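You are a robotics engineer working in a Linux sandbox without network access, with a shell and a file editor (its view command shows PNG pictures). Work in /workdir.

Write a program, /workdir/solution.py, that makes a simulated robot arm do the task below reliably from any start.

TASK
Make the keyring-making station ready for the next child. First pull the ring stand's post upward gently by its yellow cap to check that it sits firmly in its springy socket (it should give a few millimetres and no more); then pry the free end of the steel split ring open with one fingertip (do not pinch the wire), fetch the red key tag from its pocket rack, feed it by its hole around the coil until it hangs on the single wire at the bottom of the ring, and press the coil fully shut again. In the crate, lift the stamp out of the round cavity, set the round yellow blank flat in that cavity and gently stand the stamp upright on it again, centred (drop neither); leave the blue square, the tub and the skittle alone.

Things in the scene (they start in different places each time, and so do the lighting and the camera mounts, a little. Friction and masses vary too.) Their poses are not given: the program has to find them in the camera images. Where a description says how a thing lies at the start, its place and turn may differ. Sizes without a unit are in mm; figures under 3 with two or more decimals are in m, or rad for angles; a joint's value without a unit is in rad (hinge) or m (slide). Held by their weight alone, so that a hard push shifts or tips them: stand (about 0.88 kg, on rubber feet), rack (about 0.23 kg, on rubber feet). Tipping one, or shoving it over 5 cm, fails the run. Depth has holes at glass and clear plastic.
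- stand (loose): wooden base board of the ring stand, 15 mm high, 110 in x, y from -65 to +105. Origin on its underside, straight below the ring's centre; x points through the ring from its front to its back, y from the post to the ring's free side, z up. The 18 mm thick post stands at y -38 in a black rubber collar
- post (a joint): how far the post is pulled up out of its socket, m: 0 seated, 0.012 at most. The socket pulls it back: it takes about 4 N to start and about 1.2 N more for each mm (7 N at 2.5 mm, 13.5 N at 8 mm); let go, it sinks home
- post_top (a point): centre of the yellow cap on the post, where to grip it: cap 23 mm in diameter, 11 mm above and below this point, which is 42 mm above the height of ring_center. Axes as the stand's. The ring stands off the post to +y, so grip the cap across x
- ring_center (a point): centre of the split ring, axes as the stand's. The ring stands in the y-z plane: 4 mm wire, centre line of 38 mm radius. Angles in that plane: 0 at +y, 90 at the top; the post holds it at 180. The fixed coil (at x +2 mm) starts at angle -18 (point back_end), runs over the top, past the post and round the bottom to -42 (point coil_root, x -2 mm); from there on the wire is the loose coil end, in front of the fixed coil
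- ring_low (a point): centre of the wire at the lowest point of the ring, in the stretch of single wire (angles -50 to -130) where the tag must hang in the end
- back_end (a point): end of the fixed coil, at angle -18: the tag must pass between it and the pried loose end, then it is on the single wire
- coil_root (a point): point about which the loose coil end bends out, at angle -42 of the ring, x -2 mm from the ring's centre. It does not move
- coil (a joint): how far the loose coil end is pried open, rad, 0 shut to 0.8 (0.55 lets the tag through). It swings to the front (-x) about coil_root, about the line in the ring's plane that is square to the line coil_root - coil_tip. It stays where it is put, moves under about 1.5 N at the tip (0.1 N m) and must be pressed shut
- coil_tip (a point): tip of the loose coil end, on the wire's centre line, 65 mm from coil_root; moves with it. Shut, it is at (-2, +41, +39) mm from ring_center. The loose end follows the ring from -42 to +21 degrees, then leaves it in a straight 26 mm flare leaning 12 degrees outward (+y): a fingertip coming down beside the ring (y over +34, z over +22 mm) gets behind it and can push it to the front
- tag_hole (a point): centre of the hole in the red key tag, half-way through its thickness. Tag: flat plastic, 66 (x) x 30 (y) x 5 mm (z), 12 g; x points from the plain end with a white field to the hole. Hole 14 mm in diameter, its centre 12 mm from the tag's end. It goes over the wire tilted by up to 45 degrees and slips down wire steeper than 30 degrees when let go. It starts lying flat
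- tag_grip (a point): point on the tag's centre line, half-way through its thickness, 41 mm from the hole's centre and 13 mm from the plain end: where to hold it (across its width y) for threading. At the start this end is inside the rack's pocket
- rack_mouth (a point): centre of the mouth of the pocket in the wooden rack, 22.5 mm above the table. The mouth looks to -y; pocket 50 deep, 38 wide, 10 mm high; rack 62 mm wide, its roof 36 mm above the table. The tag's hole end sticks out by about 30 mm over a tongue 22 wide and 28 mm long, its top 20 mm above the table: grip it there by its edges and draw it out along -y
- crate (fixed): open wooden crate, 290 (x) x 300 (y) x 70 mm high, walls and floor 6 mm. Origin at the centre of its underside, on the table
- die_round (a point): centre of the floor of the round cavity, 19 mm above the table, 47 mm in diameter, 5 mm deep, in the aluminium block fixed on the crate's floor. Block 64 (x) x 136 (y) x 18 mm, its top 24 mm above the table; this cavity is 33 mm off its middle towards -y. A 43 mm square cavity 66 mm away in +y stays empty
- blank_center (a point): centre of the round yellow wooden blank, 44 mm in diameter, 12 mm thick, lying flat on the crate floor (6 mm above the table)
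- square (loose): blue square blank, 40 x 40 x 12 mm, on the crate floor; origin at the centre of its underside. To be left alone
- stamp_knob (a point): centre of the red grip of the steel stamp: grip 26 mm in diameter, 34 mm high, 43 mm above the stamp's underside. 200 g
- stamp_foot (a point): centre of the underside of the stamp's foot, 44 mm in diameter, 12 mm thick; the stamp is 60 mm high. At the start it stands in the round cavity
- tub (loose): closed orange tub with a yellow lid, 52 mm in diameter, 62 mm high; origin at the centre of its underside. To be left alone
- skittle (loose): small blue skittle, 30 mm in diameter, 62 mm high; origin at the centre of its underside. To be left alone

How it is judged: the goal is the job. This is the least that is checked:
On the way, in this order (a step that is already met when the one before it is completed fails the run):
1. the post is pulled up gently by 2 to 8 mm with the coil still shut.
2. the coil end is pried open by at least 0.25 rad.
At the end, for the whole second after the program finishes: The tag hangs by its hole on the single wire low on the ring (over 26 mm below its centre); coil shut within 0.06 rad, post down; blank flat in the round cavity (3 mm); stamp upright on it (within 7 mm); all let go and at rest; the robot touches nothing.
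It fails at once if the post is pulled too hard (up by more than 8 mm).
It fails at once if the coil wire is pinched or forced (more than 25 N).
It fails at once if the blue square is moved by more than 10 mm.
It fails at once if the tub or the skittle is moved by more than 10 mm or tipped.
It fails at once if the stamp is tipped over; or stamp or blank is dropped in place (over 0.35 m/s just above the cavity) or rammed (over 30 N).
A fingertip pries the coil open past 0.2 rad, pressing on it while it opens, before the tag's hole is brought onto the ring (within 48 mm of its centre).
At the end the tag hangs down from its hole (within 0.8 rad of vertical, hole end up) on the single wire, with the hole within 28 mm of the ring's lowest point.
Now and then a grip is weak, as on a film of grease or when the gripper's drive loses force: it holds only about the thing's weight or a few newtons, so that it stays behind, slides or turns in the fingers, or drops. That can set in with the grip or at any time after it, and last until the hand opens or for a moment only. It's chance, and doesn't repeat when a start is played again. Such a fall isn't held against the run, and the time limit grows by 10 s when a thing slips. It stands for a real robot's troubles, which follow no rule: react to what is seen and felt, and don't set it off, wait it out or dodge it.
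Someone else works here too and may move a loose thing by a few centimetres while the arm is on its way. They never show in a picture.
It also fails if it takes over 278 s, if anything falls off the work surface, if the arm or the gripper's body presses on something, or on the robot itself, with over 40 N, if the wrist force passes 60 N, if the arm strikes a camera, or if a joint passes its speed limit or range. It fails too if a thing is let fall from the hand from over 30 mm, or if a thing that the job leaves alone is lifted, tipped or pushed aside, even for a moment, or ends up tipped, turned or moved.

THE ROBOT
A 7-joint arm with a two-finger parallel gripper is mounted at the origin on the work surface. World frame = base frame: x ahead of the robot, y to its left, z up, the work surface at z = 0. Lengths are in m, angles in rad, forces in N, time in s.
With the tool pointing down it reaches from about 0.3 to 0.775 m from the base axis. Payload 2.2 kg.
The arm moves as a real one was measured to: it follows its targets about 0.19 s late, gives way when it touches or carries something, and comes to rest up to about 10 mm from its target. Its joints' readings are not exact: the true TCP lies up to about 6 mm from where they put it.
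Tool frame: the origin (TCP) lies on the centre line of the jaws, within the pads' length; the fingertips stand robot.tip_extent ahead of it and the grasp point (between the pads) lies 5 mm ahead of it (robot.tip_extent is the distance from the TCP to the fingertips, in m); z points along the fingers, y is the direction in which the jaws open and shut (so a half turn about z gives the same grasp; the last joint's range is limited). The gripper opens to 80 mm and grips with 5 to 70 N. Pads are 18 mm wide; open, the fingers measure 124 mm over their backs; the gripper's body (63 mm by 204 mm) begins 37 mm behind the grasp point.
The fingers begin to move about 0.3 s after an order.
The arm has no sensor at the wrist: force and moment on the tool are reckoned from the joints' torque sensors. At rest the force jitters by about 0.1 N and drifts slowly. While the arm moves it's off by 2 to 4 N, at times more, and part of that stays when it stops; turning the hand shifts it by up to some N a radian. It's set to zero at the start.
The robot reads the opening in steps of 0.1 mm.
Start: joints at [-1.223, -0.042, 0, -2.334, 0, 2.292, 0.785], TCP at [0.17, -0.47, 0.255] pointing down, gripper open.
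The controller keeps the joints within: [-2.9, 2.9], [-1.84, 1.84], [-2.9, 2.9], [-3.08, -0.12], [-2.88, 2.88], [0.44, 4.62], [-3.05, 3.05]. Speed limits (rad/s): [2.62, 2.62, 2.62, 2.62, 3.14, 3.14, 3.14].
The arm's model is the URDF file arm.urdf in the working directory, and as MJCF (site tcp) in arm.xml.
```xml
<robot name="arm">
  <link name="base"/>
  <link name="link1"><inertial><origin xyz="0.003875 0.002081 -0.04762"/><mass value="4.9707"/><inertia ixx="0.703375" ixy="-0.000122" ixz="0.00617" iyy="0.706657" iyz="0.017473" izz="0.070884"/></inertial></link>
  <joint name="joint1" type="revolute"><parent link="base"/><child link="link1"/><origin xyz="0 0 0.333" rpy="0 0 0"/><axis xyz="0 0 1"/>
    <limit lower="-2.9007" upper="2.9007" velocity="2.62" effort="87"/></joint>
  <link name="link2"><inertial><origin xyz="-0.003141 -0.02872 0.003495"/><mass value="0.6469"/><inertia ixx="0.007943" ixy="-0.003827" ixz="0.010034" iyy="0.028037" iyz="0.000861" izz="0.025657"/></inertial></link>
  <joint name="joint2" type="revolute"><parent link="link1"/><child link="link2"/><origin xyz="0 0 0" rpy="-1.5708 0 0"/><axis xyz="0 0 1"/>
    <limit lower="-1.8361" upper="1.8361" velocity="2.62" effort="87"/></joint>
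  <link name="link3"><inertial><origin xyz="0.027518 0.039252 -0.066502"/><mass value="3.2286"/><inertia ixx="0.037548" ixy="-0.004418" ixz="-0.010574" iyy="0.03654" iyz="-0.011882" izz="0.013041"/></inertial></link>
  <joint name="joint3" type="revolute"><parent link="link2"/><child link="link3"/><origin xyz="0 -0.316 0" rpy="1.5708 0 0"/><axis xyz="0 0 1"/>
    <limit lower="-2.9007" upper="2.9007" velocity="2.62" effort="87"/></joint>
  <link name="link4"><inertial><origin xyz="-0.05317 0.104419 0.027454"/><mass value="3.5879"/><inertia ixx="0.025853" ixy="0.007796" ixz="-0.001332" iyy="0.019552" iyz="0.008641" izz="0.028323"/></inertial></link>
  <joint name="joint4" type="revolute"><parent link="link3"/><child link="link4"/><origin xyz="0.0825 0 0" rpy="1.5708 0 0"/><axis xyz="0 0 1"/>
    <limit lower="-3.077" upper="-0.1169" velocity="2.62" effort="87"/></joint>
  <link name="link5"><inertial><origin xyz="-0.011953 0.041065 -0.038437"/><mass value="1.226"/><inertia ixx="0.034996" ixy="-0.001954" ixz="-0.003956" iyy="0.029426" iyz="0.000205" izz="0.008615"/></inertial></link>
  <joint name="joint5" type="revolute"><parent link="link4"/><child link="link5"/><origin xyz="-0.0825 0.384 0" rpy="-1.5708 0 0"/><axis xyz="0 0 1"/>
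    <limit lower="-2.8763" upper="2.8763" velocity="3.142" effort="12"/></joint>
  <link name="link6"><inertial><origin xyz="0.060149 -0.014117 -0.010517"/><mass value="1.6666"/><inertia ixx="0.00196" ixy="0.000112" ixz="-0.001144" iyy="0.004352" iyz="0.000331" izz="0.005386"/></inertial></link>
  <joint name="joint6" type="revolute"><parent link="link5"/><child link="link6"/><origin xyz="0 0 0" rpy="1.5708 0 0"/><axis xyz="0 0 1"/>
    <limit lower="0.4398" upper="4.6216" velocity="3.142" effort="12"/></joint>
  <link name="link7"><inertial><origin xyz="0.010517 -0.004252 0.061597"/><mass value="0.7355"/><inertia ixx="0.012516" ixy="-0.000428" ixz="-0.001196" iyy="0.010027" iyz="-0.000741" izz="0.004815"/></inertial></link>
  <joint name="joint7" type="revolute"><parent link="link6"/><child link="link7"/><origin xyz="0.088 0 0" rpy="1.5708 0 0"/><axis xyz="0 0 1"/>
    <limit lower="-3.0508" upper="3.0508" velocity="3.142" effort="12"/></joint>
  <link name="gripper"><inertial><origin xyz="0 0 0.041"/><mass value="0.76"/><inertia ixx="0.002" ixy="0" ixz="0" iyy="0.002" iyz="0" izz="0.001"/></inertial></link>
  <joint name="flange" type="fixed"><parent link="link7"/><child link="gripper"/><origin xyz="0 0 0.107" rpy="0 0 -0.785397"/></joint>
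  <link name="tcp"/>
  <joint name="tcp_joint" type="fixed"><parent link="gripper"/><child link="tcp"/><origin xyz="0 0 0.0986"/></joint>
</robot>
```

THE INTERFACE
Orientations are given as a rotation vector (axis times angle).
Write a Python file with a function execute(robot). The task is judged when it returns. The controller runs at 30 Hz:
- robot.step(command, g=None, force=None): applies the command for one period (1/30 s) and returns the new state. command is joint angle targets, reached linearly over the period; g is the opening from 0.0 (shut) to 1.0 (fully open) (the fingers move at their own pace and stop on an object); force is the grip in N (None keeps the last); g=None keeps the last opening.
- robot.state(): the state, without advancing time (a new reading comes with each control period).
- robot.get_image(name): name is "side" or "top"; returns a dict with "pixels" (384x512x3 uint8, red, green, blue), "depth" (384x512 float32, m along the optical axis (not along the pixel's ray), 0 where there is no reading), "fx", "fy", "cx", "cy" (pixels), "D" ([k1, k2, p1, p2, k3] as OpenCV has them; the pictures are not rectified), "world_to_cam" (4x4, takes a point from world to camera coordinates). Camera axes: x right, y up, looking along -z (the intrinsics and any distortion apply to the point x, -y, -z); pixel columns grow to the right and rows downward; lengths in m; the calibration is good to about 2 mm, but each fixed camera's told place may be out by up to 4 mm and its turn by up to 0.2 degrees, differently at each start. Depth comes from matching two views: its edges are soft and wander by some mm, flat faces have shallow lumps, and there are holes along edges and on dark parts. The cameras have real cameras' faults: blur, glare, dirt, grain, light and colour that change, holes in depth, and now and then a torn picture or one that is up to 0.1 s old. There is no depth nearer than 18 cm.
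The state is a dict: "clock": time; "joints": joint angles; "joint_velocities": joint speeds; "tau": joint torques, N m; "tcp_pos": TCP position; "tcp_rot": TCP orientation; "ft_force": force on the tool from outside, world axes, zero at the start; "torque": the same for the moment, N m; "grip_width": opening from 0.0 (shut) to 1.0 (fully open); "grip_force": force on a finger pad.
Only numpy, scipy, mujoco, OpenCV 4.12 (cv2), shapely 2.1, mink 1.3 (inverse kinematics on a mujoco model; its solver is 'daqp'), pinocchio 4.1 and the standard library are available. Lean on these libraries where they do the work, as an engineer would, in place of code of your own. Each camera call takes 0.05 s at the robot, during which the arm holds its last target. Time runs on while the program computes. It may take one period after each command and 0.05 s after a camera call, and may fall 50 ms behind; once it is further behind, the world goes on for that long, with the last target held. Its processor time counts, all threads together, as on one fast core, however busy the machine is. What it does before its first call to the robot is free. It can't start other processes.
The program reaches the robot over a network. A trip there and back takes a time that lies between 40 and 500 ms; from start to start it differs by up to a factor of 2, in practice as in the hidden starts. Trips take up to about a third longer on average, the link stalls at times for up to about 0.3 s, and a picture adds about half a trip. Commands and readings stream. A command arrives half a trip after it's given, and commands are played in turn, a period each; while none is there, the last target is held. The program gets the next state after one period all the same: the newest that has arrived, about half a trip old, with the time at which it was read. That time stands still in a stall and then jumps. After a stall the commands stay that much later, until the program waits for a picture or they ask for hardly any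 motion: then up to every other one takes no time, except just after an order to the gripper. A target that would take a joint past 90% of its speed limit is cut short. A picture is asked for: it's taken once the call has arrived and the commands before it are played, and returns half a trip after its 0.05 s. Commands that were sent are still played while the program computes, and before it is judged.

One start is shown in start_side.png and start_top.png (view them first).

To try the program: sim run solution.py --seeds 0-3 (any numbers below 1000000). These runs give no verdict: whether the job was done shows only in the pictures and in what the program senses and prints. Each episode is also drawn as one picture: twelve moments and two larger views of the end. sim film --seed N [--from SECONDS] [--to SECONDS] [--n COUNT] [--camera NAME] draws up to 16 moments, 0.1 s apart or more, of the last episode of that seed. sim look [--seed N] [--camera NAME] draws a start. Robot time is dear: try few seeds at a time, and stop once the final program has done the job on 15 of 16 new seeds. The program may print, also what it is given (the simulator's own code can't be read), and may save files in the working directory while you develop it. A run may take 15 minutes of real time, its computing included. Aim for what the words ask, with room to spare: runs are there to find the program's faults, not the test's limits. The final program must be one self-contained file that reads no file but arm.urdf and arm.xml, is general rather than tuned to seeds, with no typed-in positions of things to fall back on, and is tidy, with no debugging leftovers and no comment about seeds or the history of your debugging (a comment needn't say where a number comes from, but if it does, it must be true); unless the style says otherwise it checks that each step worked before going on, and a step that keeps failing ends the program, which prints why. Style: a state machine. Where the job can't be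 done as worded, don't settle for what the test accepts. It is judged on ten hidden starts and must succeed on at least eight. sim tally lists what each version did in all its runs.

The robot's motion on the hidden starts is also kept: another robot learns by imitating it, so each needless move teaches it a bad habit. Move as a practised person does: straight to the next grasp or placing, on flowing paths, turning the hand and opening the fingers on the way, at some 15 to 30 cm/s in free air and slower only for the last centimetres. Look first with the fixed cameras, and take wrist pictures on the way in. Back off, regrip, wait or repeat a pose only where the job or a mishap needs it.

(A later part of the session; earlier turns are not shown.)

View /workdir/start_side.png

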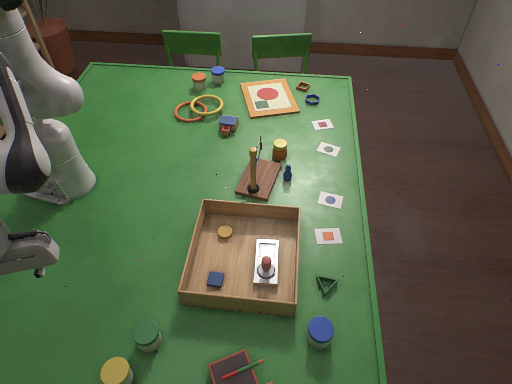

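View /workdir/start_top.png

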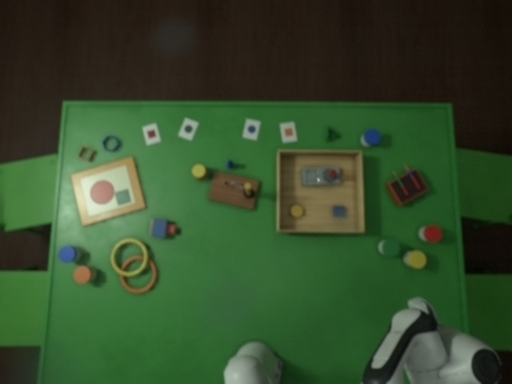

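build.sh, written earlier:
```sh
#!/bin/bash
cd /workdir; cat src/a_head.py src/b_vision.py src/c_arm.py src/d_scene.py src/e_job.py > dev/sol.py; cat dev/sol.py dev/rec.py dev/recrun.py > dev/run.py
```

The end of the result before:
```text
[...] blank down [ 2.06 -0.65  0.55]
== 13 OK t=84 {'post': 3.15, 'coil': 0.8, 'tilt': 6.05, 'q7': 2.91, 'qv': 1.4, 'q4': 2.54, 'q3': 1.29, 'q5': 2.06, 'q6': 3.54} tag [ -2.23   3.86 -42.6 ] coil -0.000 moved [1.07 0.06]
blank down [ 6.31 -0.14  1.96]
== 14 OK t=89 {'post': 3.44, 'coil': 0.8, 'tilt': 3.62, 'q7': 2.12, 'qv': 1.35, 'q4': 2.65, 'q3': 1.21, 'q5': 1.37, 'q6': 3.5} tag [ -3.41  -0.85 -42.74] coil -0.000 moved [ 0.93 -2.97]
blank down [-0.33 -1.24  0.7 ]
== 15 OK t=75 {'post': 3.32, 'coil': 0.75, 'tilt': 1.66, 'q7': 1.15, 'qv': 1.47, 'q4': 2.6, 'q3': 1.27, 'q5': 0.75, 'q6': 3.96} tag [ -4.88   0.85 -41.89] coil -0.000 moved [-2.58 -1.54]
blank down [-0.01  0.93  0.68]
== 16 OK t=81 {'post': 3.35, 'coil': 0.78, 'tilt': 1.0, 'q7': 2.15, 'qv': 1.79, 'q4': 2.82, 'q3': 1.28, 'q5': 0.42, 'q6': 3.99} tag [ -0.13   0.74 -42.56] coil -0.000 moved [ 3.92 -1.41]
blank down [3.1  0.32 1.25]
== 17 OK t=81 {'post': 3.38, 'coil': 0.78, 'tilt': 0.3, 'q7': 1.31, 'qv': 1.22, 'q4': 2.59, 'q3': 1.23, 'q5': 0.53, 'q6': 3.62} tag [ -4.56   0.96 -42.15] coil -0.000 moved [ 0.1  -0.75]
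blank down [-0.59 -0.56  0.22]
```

```bash
cd /workdir; ls -la . src dev data | head -120; cat dev/build.sh; cat src/a_head.py src/b_vision.py
```

```bash
cd /workdir; cat src/c_arm.py src/d_scene.py
```

```bash
cd /workdir; cat src/e_job.py; cat dev/rec.py dev/recrun.py
```

```text
.:
total 504
drwxr-xr-x  6 agent agent   4096 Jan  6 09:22 .
drwxr-xr-x 23 root  root    4096 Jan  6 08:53 ..
-rw-r--r--  1 agent agent   3568 Jan  1  1970 arm.urdf
-rw-r--r--  1 agent agent   2538 Jan  1  1970 arm.xml
drwxr-xr-x  2 agent agent   4096 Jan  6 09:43 data
drwxr-xr-x  2 agent agent   4096 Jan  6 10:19 dev
drwxr-xr-x  2 agent agent   4096 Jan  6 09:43 pics
drwxr-xr-x  2 agent agent   4096 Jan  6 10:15 src
-rw-r--r--  1 agent agent 285897 Jan  1  1970 start_side.png
-rw-r--r--  1 agent agent 195822 Jan  1  1970 start_top.png

data:
total 200604
drwxr-xr-x 2 agent agent     4096 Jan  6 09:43 .
drwxr-xr-x 6 agent agent     4096 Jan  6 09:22 ..
-rw-r--r-- 1 agent agent 14972969 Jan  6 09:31 cal_0_9817.pkl
-rw-r--r-- 1 agent agent  9087747 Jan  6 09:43 cal_1_3822.pkl
-rw-r--r-- 1 agent agent  9090066 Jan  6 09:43 cal_2_1020.pkl
-rw-r--r-- 1 agent agent  9129498 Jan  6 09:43 cal_3_1629.pkl
-rw-r--r-- 1 agent agent 16519926 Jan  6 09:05 cap0.pkl
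-rw-r--r-- 1 agent agent 16519926 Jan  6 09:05 cap1.pkl
-rw-r--r-- 1 agent agent 16519926 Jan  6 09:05 cap2.pkl
-rw-r--r-- 1 agent agent 16519926 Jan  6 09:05 cap3.pkl
-rw-r--r-- 1 agent agent 16519926 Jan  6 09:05 cap4.pkl
-rw-r--r-- 1 agent agent 16519926 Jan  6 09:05 cap5.pkl
-rw-r--r-- 1 agent agent 20169901 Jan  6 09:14 id0.pkl
-rw-r--r-- 1 agent agent 20169901 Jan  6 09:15 id1.pkl
-rw-r--r-- 1 agent agent 23636241 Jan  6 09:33 ident_0_3395.pkl

dev:
total 6224
drwxr-xr-x 2 agent agent    4096 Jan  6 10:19 .
drwxr-xr-x 6 agent agent    4096 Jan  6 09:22 ..
-rw-r--r-- 1 agent agent 3094524 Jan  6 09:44 all.png
-rw-r--r-- 1 agent agent 2976472 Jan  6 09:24 all2.png
-rw-r--r-- 1 agent agent     456 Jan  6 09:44 armfit.npy
-rw-r--r-- 1 agent agent     400 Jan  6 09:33 armfit0.npy
-rwxr-xr-x 1 agent agent     167 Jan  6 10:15 build.sh
-rw-r--r-- 1 agent agent   33735 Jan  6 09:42 cal.py
-rw-r--r-- 1 agent agent    2570 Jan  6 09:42 cal_body.py
-rw-r--r-- 1 agent agent     622 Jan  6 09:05 cap.py
-rw-r--r-- 1 agent agent    9114 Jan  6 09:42 fake.py
-rw-r--r-- 1 agent agent    3037 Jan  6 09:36 fitarm.py
-rw-r--r-- 1 agent agent     762 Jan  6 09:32 id_body.py
-rw-r--r-- 1 agent agent    2253 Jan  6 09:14 ident.py
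-rw-r--r-- 1 agent agent    1129 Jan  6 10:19 ik.py
-rw-r--r-- 1 agent agent     828 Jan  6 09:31 p.py
-rw-r--r-- 1 agent agent     918 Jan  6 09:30 rec.py
-rw-r--r-- 1 agent agent     959 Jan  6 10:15 recrun.py
-rw-r--r-- 1 agent agent   66847 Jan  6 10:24 run.py
-rw-r--r-- 1 agent agent   64970 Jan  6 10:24 sol.py
-rw-r--r-- 1 agent agent    1622 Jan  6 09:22 t1.py
-rw-r--r-- 1 agent agent    2053 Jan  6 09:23 t2.py
-rw-r--r-- 1 agent agent    2552 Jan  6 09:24 t3.py
-rw-r--r-- 1 agent agent    1328 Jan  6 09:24 t4.py
-rw-r--r-- 1 agent agent    2247 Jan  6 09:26 t5.py
-rw-r--r-- 1 agent agent    1887 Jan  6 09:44 t6.py
-rw-r--r-- 1 agent agent    2425 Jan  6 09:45 t7.py
-rw-r--r-- 1 agent agent    1409 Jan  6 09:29 ta.py
-rw-r--r-- 1 agent agent    5165 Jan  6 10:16 tf.py
-rw-r--r-- 1 agent agent      29 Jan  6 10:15 tf_extra.py
-rw-r--r-- 1 agent agent    2253 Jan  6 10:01 thr.py
-rw-r--r-- 1 agent agent    2673 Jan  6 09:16 u.py
-rw-r--r-- 1 agent agent    1276 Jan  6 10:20 v.py

src:
total 80
drwxr-xr-x 2 agent agent  4096 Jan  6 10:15 .
drwxr-xr-x 6 agent agent  4096 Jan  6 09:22 ..
-rw-r--r-- 1 agent agent  7029 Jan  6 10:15 a_head.py
-rw-r--r-- 1 agent agent 15322 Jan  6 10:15 b_vision.py
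-rw-r--r-- 1 agent agent 11837 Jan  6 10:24 c_arm.py
-rw-r--r-- 1 agent agent  9722 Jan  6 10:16 d_scene.py
-rw-r--r-- 1 agent agent 21060 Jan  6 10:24 e_job.py
#!/bin/bash
cd /workdir; cat src/a_head.py src/b_vision.py src/c_arm.py src/d_scene.py src/e_job.py > dev/sol.py; cat dev/sol.py dev/rec.py dev/recrun.py > dev/run.py
"""Readies the keyring-making station: a state machine on top of vision and arm control.

Vision  finds things coarsely in the top camera's height map, then fits their known shapes to
        both colour pictures.  The hand is fitted the same way, which ties what the cameras see
        to what the joints report.
Arm     streams smooth tool paths and cancels the joints' friction and lag.
Job     the states.  Each checks its own result and names the state to go on with.
"""
import os
from collections import Counter, deque
from contextlib import contextmanager

import cv2
import mink
import mujoco
import numpy as np
from scipy.spatial.transform import Rotation

cv2.setNumThreads(1)
MM = 1e-3
DT = 1 / 30
X, Y, Z = np.eye(3)

# Hand, in the tool frame.
TIP = 13.6 * MM
GRASP = 5 * MM
MAX_OPENING = 80 * MM
HEIGHT_ERROR = -2.7 * MM  # true less reported height of the tool, found by touching known faces

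# Ring stand.  Points on the ring are given from the ring's centre.
RING_HEIGHT = 135 * MM
RING_RADIUS = 38 * MM
CAP = np.array([0, -38, 42]) * MM
COIL_ROOT = np.array([-2, 38 * np.cos(np.radians(-42)), 38 * np.sin(np.radians(-42))]) * MM
COIL_TIP = np.array([-2, 41, 39]) * MM
COIL_AXIS = np.cross(X, COIL_TIP - COIL_ROOT) / np.linalg.norm(COIL_TIP - COIL_ROOT)
COIL_OPEN = 0.8

# Key tag, along its x axis from the hole's centre.
TAG_PLAIN_END = -54 * MM
TAG_WIDTH, TAG_THICKNESS = 30 * MM, 5 * MM
TONGUE_TOP = 20 * MM

# Crate.
CRATE_HALF = np.array([145, 150]) * MM
CRATE_FLOOR, CRATE_RIM = 6 * MM, 70 * MM
CAVITY_FLOOR, BLOCK_TOP = 19 * MM, 24 * MM
BLANK_DIAMETER, BLANK_THICKNESS = 44 * MM, 12 * MM
KNOB_DIAMETER, KNOB_HEIGHT, STAMP_WEIGHT = 26 * MM, 43 * MM, 2.0


# ---------------------------------------------------------------- geometry

class Pose:
    """A rigid transform; `a @ b` composes and `a(points)` maps points."""

    def __init__(self, p=(0, 0, 0), R=None):
        self.p = np.array(p, float)
        self.R = np.eye(3) if R is None else R

    def __matmul__(self, other):
        return Pose(self(other.p), self.R @ other.R)

    def __call__(self, points):
        return np.asarray(points) @ self.R.T + self.p

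    def inv(self):
        return Pose(-self.p @ self.R, self.R.T)

    def moved(self, offset):
        return Pose(self.p + offset, self.R)

    @property
    def yaw(self):
        return np.arctan2(self.R[1, 0], self.R[0, 0])


def turn(axis, angle):
    return cv2.Rodrigues(np.asarray(axis, float) * angle)[0]


def turn_between(R_from, R_to):
    return Rotation.from_matrix(R_to @ R_from.T).as_rotvec()


def planar(x, y, yaw=0.0, z=0.0):
    return Pose((x, y, z), turn(Z, yaw))


def norm(v):
    return float(np.linalg.norm(v))


def mm(*values):
    return np.array(values, float) * MM


def box(xs, ys, zs):
    """Corners of a box, from its limits in mm."""
    return np.array([(x, y, z) for x in xs for y in ys for z in zs], float) * MM


def cylinder(diameter, zs, centre=(0, 0), n=14):
    """Rim points of an upright cylinder, from its sizes in mm."""
    a = np.arange(n) * 2 * np.pi / n
    r = diameter / 2 * 1.015
    return np.array([(centre[0] + r * np.cos(t), centre[1] + r * np.sin(t), z) for z in zs for t in a]) * MM


def ring_points(degrees, x):
    a = np.radians(degrees)
    return np.column_stack([np.broadcast_to(x, a.shape), RING_RADIUS * np.cos(a), RING_RADIUS * np.sin(a)])


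def coil_swing(angle):
    """The loose end's move, in the ring's frame, when it is pried open by `angle`."""
    R = turn(COIL_AXIS, angle)
    return Pose(COIL_ROOT - R @ COIL_ROOT, R)


LOOSE_END = np.vstack([COIL_TIP, ring_points(np.linspace(21, -42, 5), -2 * MM)])
FIXED_COIL = ring_points(np.linspace(-18, 318, 15), np.linspace(2, -2, 15) * MM)


# ---------------------------------------------------------------- shapes
# A shape is a list of (colour name, points of a convex part), drawn in that order.

def placed(pose, shape):
    return [(colour, pose(points)) for colour, points in shape]


def block_shape(name, xs, ys, zs):
    return [(name + ' side', box(xs, ys, zs)), (name, box(xs, ys, zs[1:]))]


def disc_shape(name, diameter, zs, centre=(0, 0)):
    return [(name + ' side', cylinder(diameter, zs, centre)), (name, cylinder(diameter, zs[1:], centre))]


def wire_shape(name, line):
    ball = np.vstack([np.eye(3), -np.eye(3)]) * 2.1 * MM
    return [(name, np.vstack([a + ball, b + ball])) for a, b in zip(line[:-1], line[1:])]


def tag_shape():
    outline = np.array([(12, 11), (8, 15), (-50, 15), (-54, 11)], float)
    outline = np.vstack([outline, outline * (1, -1)])
    top, bottom = (np.column_stack([outline, np.full(8, z)]) * MM for z in (2.5, -2.5))
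    return [('tag side', np.vstack([top, bottom])), ('tag', top), ('field', box((-48, -18), (-10, 10), (2.5,))),
            ('hole', cylinder(13, (1,)))]


BOARD = placed(Pose(-RING_HEIGHT * Z), block_shape('board', (-55, 55), (-65, 105), (0, 15)) + [
    ('collar', cylinder(36, (15, 24), (0, -38)))])
POST = [('post', cylinder(18, (24 - RING_HEIGHT / MM, 31), (0, -38)))] + disc_shape('cap', 23, (31, 53), (0, -38))
TAG = tag_shape()
RACK = block_shape('rack', (-31, 31), (0, 56), (0, 30)) + [
    ('mouth', box((-19, 19), (0, 2), (20, 30))), ('tongue', box((-11, 11), (-28, 0), (0, 20)))]
RACK_ROOF = block_shape('roof', (-31, 31), (0, 50), (30, 36))
CRATE = [('crate', box((-145, 145), (-150, 150), (0, 70))), ('rim', box((-145, 145), (-150, 150), (70,))),
         ('inside', box((-139, 139), (-144, 144), (70,)))]
DIE = block_shape('die', (-32, 32), (-35, 101), (6, 24))
BLANK = disc_shape('blank', 44, (0, 12))
STAMP = disc_shape('foot', 44, (5, 12)) + [('neck', cylinder(14, (12, 26)))] + disc_shape('knob', 26, (26, 60))


def hand_shape(opening):
    """The hand's outline in the tool frame, as the side camera shows it."""
    shape = []
    for side in (-1, 1):
        def out(*ys):
            return [side * (opening / MM / 2 + y) for y in ys]
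        shape += [('finger', np.vstack([box((-7, 7), out(3, 12), (0, 9.5)), box((-10.5, 10.5), out(14, 28), (-36,))])),
                  ('pad', box((-7, 7), out(0, 8.5), (-3, 9.5)))]
    body = np.vstack([box((-13.7, 13.7), (-89.5, 90.7), (-60, -33.2)), box((-13.4, 13.4), (-98.8, 100), (-60, -39.6))])
    return shape + [('wrist', box((-13.7, 13.7), (-98.8, 100), (-130, -60))), ('body', body)]


def hiding(shape):
    """The shape as something that only hides what lies behind it."""
    return [(None, points) for _, points in shape]


def loose_end_shape(coil):
    return wire_shape('loose end', coil_swing(coil)(LOOSE_END))


def stand_shape(coil):
    return BOARD + wire_shape('wire', FIXED_COIL) + loose_end_shape(coil) + POST


def tag_in_rack(across, out, yaw):
    """The tag's pose in the rack's frame, with its hole `out` from the mouth."""
    return planar(across, -out, yaw - np.pi / 2, TONGUE_TOP + TAG_THICKNESS / 2)


def rack_shape(tag):
    sticking_out = [(colour, np.minimum(tag(points), (1, 0, 1))) for colour, points in TAG if colour != 'field']
    return RACK + sticking_out + RACK_ROOF


# ---------------------------------------------------------------- pictures and shape fitting

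class View:
    """One picture with its camera.  `shift` moves the world to where this camera sees it."""
    BLUR = {'side': 0.5, 'top': 2.2}
    rays = {}

    def __init__(self, name, shot, first=None):
        self.name = name
        self.rgb = shot['pixels'].astype(np.float32)
        self.depth = shot['depth']
        self.K = np.array([[shot['fx'], 0, shot['cx']], [0, shot['fy'], shot['cy']], [0, 0, 1]])
        self.D = np.asarray(shot['D'], float)
        flipped = np.diag([1., -1, -1]) @ shot['world_to_cam'][:3]
        self.to_camera = Pose(flipped[:, 3], flipped[:, :3])
        self.eye = self.to_camera.inv().p
        self.shift = np.zeros(3)
        self.first = first

    def project(self, points):
        c = self.to_camera(np.atleast_2d(points) + self.shift)
        xy = c[:, :2] / c[:, 2:]
        r2 = (xy ** 2).sum(1, keepdims=True)
        return xy * (1 + r2 * (self.D[0] + r2 * (self.D[1] + r2 * self.D[4]))) * self.K[0, 0] + self.K[:2, 2]

    def directions(self):
        """The ray of every pixel, in world axes, one unit of depth long."""
        camera = self.to_camera.R.tobytes()
        if camera not in View.rays:
            v, u = np.indices(self.depth.shape, float)
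            xy = cv2.undistortPoints(np.dstack([u, v]).reshape(-1, 1, 2), self.K, self.D).reshape(*u.shape, 2)
            View.rays[camera] = (np.dstack([xy, np.ones_like(u)]) @ self.to_camera.R).astype(np.float32)
        return View.rays[camera]

    def on_plane(self, uv, z):
        u, v = np.clip(np.round(uv).astype(int), 0, np.array(self.depth.shape[::-1]) - 1)
        ray, eye = self.directions()[v, u], self.eye - self.shift
        return eye + ray * (z - eye[2]) / ray[2]

    def cloud(self):
        """World point of every pixel (NaN in holes), with depth scaled to put the table at z = 0."""
        rays, eye = self.directions(), (self.eye - self.shift).astype(np.float32)
        points = eye + rays * np.where(self.depth > 0, self.depth, np.nan)[..., None]
        red, green = self.rgb[..., 0], self.rgb[..., 1]
        table = (np.abs(points[..., 2]) < 0.015) & (green > red) & (np.abs(points[..., 1]) < 0.45)
        scale = eye[2] / (eye[2] - np.median(points[table, 2]))
        return eye + (points - eye) * scale

    def backdrop(self):
        """The first picture of the scene, in this picture's light."""
        ratio = (self.rgb[::8, ::8] + 5) / (self.first.rgb[::8, ::8] + 5)
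        return self.first.rgb * np.median(ratio.reshape(-1, 3), 0)

    def erase(self, shape):
        """Paints a thin shape over with its surroundings."""
        window = self.window(np.vstack([points for _, points in shape]), 8)
        mask = paint(self, window, shape, {colour: 1.0 for colour, _ in shape}, 1) > 0.1
        mask = cv2.dilate(mask.astype(np.uint8), np.ones((1, 3)))
        self.rgb[window] = cv2.inpaint(self.rgb[window].astype(np.uint8), mask, 2, cv2.INPAINT_TELEA)

    def window(self, points, margin):
        uv = self.project(points)
        size = np.array(self.depth.shape[::-1])
        low = np.clip(np.floor(uv.min(0) - margin).astype(int), 0, size - 2)
        high = np.clip(np.ceil(uv.max(0) + margin).astype(int), low + 2, size)
        return slice(low[1], high[1]), slice(low[0], high[0])


def paint(view, window, shape, colours, channels):
    """Draws the shape's parts as the view's window would show them, with smooth edges."""
    canvas = np.zeros((*view.depth[window].shape, channels), np.float32)
    corner = (window[1].start, window[0].start)
    pixels = (view.project(np.vstack([points for _, points in shape])) - corner).astype(np.float32)
    start = 0
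    for colour, points in shape:
        hull = cv2.convexHull(pixels[start:start + len(points)])[:, 0]
        start += len(points)
        u0, v0 = np.maximum(hull.min(0).astype(int) - 1, 0)
        u1, v1 = np.minimum(hull.max(0).astype(int) + 3, canvas.shape[1::-1])
        if u1 <= u0 or v1 <= v0 or len(hull) < 3:
            continue
        edge = np.roll(hull, -1, 0) - hull
        edge /= np.hypot(*edge.T)[:, None] + 1e-9
        across = edge[:, 1:] * (np.arange(u0, u1, dtype=np.float32) - hull[:, :1])
        down = edge[:, :1] * (np.arange(v0, v1, dtype=np.float32) - hull[:, 1:])
        cover = np.clip(0.5 - (across[:, None, :] - down[:, :, None]).max(0), 0, 1)[..., None]
        part = canvas[v0:v1, u0:u1]
        part += cover * (colours[colour] - part)
    return canvas


class Comparison:
    """Compares a drawn shape with the picture around it.

    Only fine detail is compared, which ignores glare and uneven light.  The parts' colours are
    estimated afresh each time, and pixels that the shape can't explain lose their weight.
    With `backdrop`, the shape is drawn over the first picture of the scene, and parts whose
    colour is None stand for things in that picture which hide the shape.
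    """

    def __init__(self, view, focus, extra_blur, backdrop):
        self.view, self.extra_blur = view, extra_blur
        self.coarse = 2.0 + view.BLUR[view.name] + 2 * extra_blur
        reach = 2 + int(round(1.5 * np.hypot(view.BLUR[view.name], extra_blur)))
        self.window = view.window(np.vstack([points for _, points in focus]), reach + 2 * self.coarse)
        image = view.rgb[self.window]
        inside = paint(view, self.window, focus, {colour: 1.0 for colour, _ in focus}, 1)
        disc = cv2.getStructuringElement(cv2.MORPH_ELLIPSE, (2 * reach + 1,) * 2)
        self.near = cv2.dilate((inside > 0.2).astype(np.uint8), disc) > 0
        self.backdrop = view.backdrop()[self.window] if backdrop else np.zeros_like(image)
        self.detail = self.band_pass(image)
        self.weight = np.ones(len(self.detail), np.float32)
        self.match = 0.0

    def band_pass(self, image):
        if self.extra_blur > 0:
            image = cv2.GaussianBlur(image, (0, 0), self.extra_blur)
        return (image - cv2.GaussianBlur(image, (0, 0), self.coarse)).reshape(*self.near.shape, -1)[self.near]

    def draw(self, shape, colours):
        """Detail of the shape in these colours, and of the backdrop that it leaves free."""
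        channels = len(next(iter(colours.values()))) + 1
        palette = {name: np.append(colour, 1).astype('f') for name, colour in colours.items()}
        image = paint(self.view, self.window, shape, palette | {None: 0.0}, channels)
        image = cv2.GaussianBlur(image, (0, 0), self.view.BLUR[self.view.name])
        return self.band_pass(image[..., :-1]), self.band_pass((1 - image[..., -1:]) * self.backdrop)

    def linearise(self, shapes, steps):
        """Weighted residual at shapes[0] and its derivatives, from the nudged shapes that follow."""
        names = list(dict.fromkeys(colour for colour, _ in shapes[0] if colour))
        masks, behind = self.draw(shapes[0], dict(zip(names, np.eye(len(names)))))
        for _ in range(3):
            weighted = masks * self.weight[:, None]
            solver = np.linalg.solve(weighted.T @ masks + 0.02 * np.eye(len(names)), weighted.T)
            colours = solver @ (self.detail - behind)
            drawn = masks @ colours + behind
            residual = self.detail - drawn
            scatter = (residual.T * self.weight) @ residual / (self.weight.sum() + 1) + np.eye(3)
            whiten = np.linalg.inv(np.linalg.cholesky(scatter)).T
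            self.weight = 1 / (1 + ((residual @ whiten) ** 2).sum(1) / 6)
        unexplained = self.detail - self.band_pass(self.backdrop)
        self.match = 1 - np.abs(residual @ whiten).sum() / (np.abs(unexplained @ whiten).sum() + 1)
        self.colours = dict(zip(names, colours))
        root = np.sqrt(self.weight)[:, None] / (1 + 1.5 * np.hypot(self.view.BLUR[self.view.name], self.extra_blur))
        slopes = []
        for shape, step in zip(shapes[1:], steps):
            slope = (sum(self.draw(shape, self.colours)) - drawn) / step
            slopes.append(((slope - masks @ (solver @ slope)) @ whiten * root).ravel())
        return (residual @ whiten * root).ravel(), np.array(slopes).T


def fit(views, scene, guess, spread, focus=None, blurs=(1.5, 1.5, 0.7, 0, 0, 0), backdrop=False, extra=None):
    """Finds the values for which `scene(values, view)` looks most like the views.

    `spread` is how far each value may be from its guess, `focus` names the colours whose
    surroundings count, and `extra(values)` adds residuals.  Returns values and each view's match.
    """
    guess, spread = np.array(guess, float), np.array(spread, float)
    values, steps = guess.copy(), spread / 20
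    comparisons, last_blur = [], None
    for blur in blurs:
        if blur != last_blur:
            comparisons = [Comparison(view, [part for part in scene(values, view)
                                             if part[0] and (focus is None or part[0] in focus)], blur, backdrop)
                           for view in views]
            last_blur = blur
        trials = [values] + list(values + np.diag(steps))
        terms = [c.linearise([scene(trial, c.view) for trial in trials], steps) for c in comparisons]
        terms.append(((guess - values) / spread, np.diag(1 / spread)))
        if extra is not None:
            errors = np.array([extra(trial) for trial in trials])
            terms.append((-errors[0], (errors[1:] - errors[0]).T / steps))
        residual, slopes = (np.concatenate(column) for column in zip(*terms))
        change = np.linalg.lstsq(slopes * spread, residual, rcond=None)[0] * spread
        values += np.clip(1.2 * change, -spread, spread)
    return values, [c.match for c in comparisons]


# ---------------------------------------------------------------- coarse search in the top view

class Map:
    """The top picture as a bird's-eye grid of heights and colours over the arm's reach."""
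    CELL = 4 * MM
    LOW, HIGH = np.array([0.2, -0.6]), np.array([0.85, 0.6])

    def __init__(self, view, arm_points):
        points, rgb = view.cloud().reshape(-1, 3), view.rgb.reshape(-1, 3)
        keep = np.all((points[:, :2] > self.LOW) & (points[:, :2] < self.HIGH), 1) & (points[:, 2] > -0.02)
        points, rgb = points[keep], rgb[keep]
        high = np.flatnonzero(points[:, 2] > 0.045)
        on_arm = high[np.linalg.norm(points[high, None] - arm_points, axis=2).min(1) < 0.125]
        points, rgb = np.delete(points, on_arm, 0), np.delete(rgb, on_arm, 0)
        size = np.ceil((self.HIGH - self.LOW) / self.CELL).astype(int) + 1
        cell = np.ravel_multi_index(np.round((points[:, :2] - self.LOW) / self.CELL).astype(int).T, size)
        values = np.column_stack([np.ones(len(cell)), points[:, 2], rgb])
        sums = np.dstack([np.bincount(cell, column, size.prod()).reshape(size) for column in values.T])
        sums = cv2.GaussianBlur(sums, (3, 3), 0.6)
        self.height, red, green, blue = np.moveaxis(sums[..., 1:] / np.maximum(sums[..., :1], 1e-6), 2, 0)
        self.xy = np.moveaxis(np.indices(size), 0, 2) * self.CELL + self.LOW
        self.points = points
        level = (red + green + blue) / 3 + 10
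        self.redness, self.blueness = (red - green) / level, (blue - np.maximum(red, green)) / level
        self.yellowness = (np.minimum(red, green) - blue) / level

    def between(self, low, high):
        return (self.height > low * MM) & (self.height < high * MM)

    def local(self, pose):
        return (self.xy - pose.p[:2]) @ pose.R[:2, :2]

    def search(self, layers, radius, yaws, allowed=None):
        """Best pose and score of a pattern.  A layer is (map, inside(x, y), around(x, y)), x and y in mm:
        it scores the map's mean inside less its mean around."""
        n = int(radius * MM / self.CELL)
        grid = np.moveaxis(np.indices((2 * n + 1,) * 2) - n, 0, 2) * self.CELL / MM
        rows, columns = np.nonzero(np.ones_like(self.height) if allowed is None else allowed)
        if len(rows) == 0:
            return Pose(), 0.0
        crop = tuple(slice(max(i.min() - n, 0), i.max() + n + 1) for i in (rows, columns))
        best = (-np.inf, None)
        for yaw in yaws:
            x, y = np.moveaxis(grid @ turn(Z, yaw)[:2, :2], 2, 0)
            score = 0
            for image, inside, around in layers:
                a = inside(x, y)
                b = around(x, y) & ~a
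                kernel = a / max(a.sum(), 1) - b / max(b.sum(), 1)
                score = score + cv2.filter2D(image[crop].astype(np.float32), -1, kernel, borderType=cv2.BORDER_CONSTANT)
            if allowed is not None:
                score = np.where(allowed[crop], score, -np.inf)
            cell = np.unravel_index(score.argmax(), score.shape)
            if score[cell] > best[0]:
                best = (score[cell], planar(*self.xy[crop][cell], yaw))
        return best[1], best[0] / len(layers)


def rectangle(xs, ys):
    return lambda x, y: (x >= xs[0]) & (x <= xs[1]) & (y >= ys[0]) & (y <= ys[1])


def circle(radius, cx=0, cy=0):
    return lambda x, y: np.hypot(x - cx, y - cy) <= radius


def degrees_range(low, high, step):
    return np.radians(np.arange(low, high, step))


def search_crate(m):
    def rim(x, y):
        return rectangle((-148, 148), (-153, 153))(x, y) & ~rectangle((-136, 136), (-141, 141))(x, y)
    return m.search([(m.between(35, 90), rim, rectangle((-165, 165), (-170, 170)))], 230, degrees_range(-45, 45, 3))


def search_stand(m):
    tall = m.points[(m.points[:, 2] > 0.15) & (m.points[:, 2] < 0.2), :2]
    if len(tall) < 3:
        return Pose(), 0.0
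    tall = tall[::1 + len(tall) // 400]
    crowd = np.linalg.norm(tall[:, None] - tall, axis=2) < 0.02
    cap = tall[crowd[crowd.sum(1).argmax()]].mean(0)
    wood = m.between(7, 200) & (m.redness > 0)
    post, score = m.search([(wood, rectangle((-55, 55), (-27, 143)), rectangle((-70, 70), (-42, 158)))], 175,
                           degrees_range(-180, 180, 4), np.linalg.norm(m.xy - cap, axis=2) < 0.007)
    return post @ Pose(mm(0, 38, 0) + RING_HEIGHT * Z), score


def search_rack(m, outside_crate):
    roof = m.between(24, 48) & (m.blueness > 0.05) & outside_crate
    middle, _ = m.search([(roof, circle(28), circle(50)), (m.height < 0.048, circle(28), circle(0))], 50, [0])
    near = np.linalg.norm(m.xy - middle.p[:2], axis=2) < 0.045
    return m.search([(roof, rectangle((-31, 31), (0, 56)), rectangle((-43, 43), (-12, 68))),
                     (m.between(12, 34), rectangle((-13, 13), (-29, -4)), rectangle((-36, 36), (-40, -4)))],
                    80, degrees_range(-180, 180, 5), near)


def search_die(m, crate, in_crate):
    metal = m.between(14, 90) & (m.yellowness < 0.1)
    return m.search([(metal, rectangle((-32, 32), (-35, 101)), rectangle((-44, 44), (-47, 113)))], 125,
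                    crate.yaw + degrees_range(-21, 22, 3), in_crate)


def search_stamp(m, allowed):
    return m.search([(m.between(45, 100), circle(12), circle(34)), (np.clip(m.redness * 2, 0, 1), circle(12), circle(24))],
                    36, [0], allowed)


def search_blank(m, allowed):
    return m.search([(np.clip(m.height / 0.012, 0, 3), circle(18), circle(36)), (m.yellowness * 3, circle(18), circle(36))],
                    36, [0], allowed)


def search_square(m, allowed):
    return m.search([(m.blueness > 0.05, circle(18), circle(36))], 36, [0], allowed)
```

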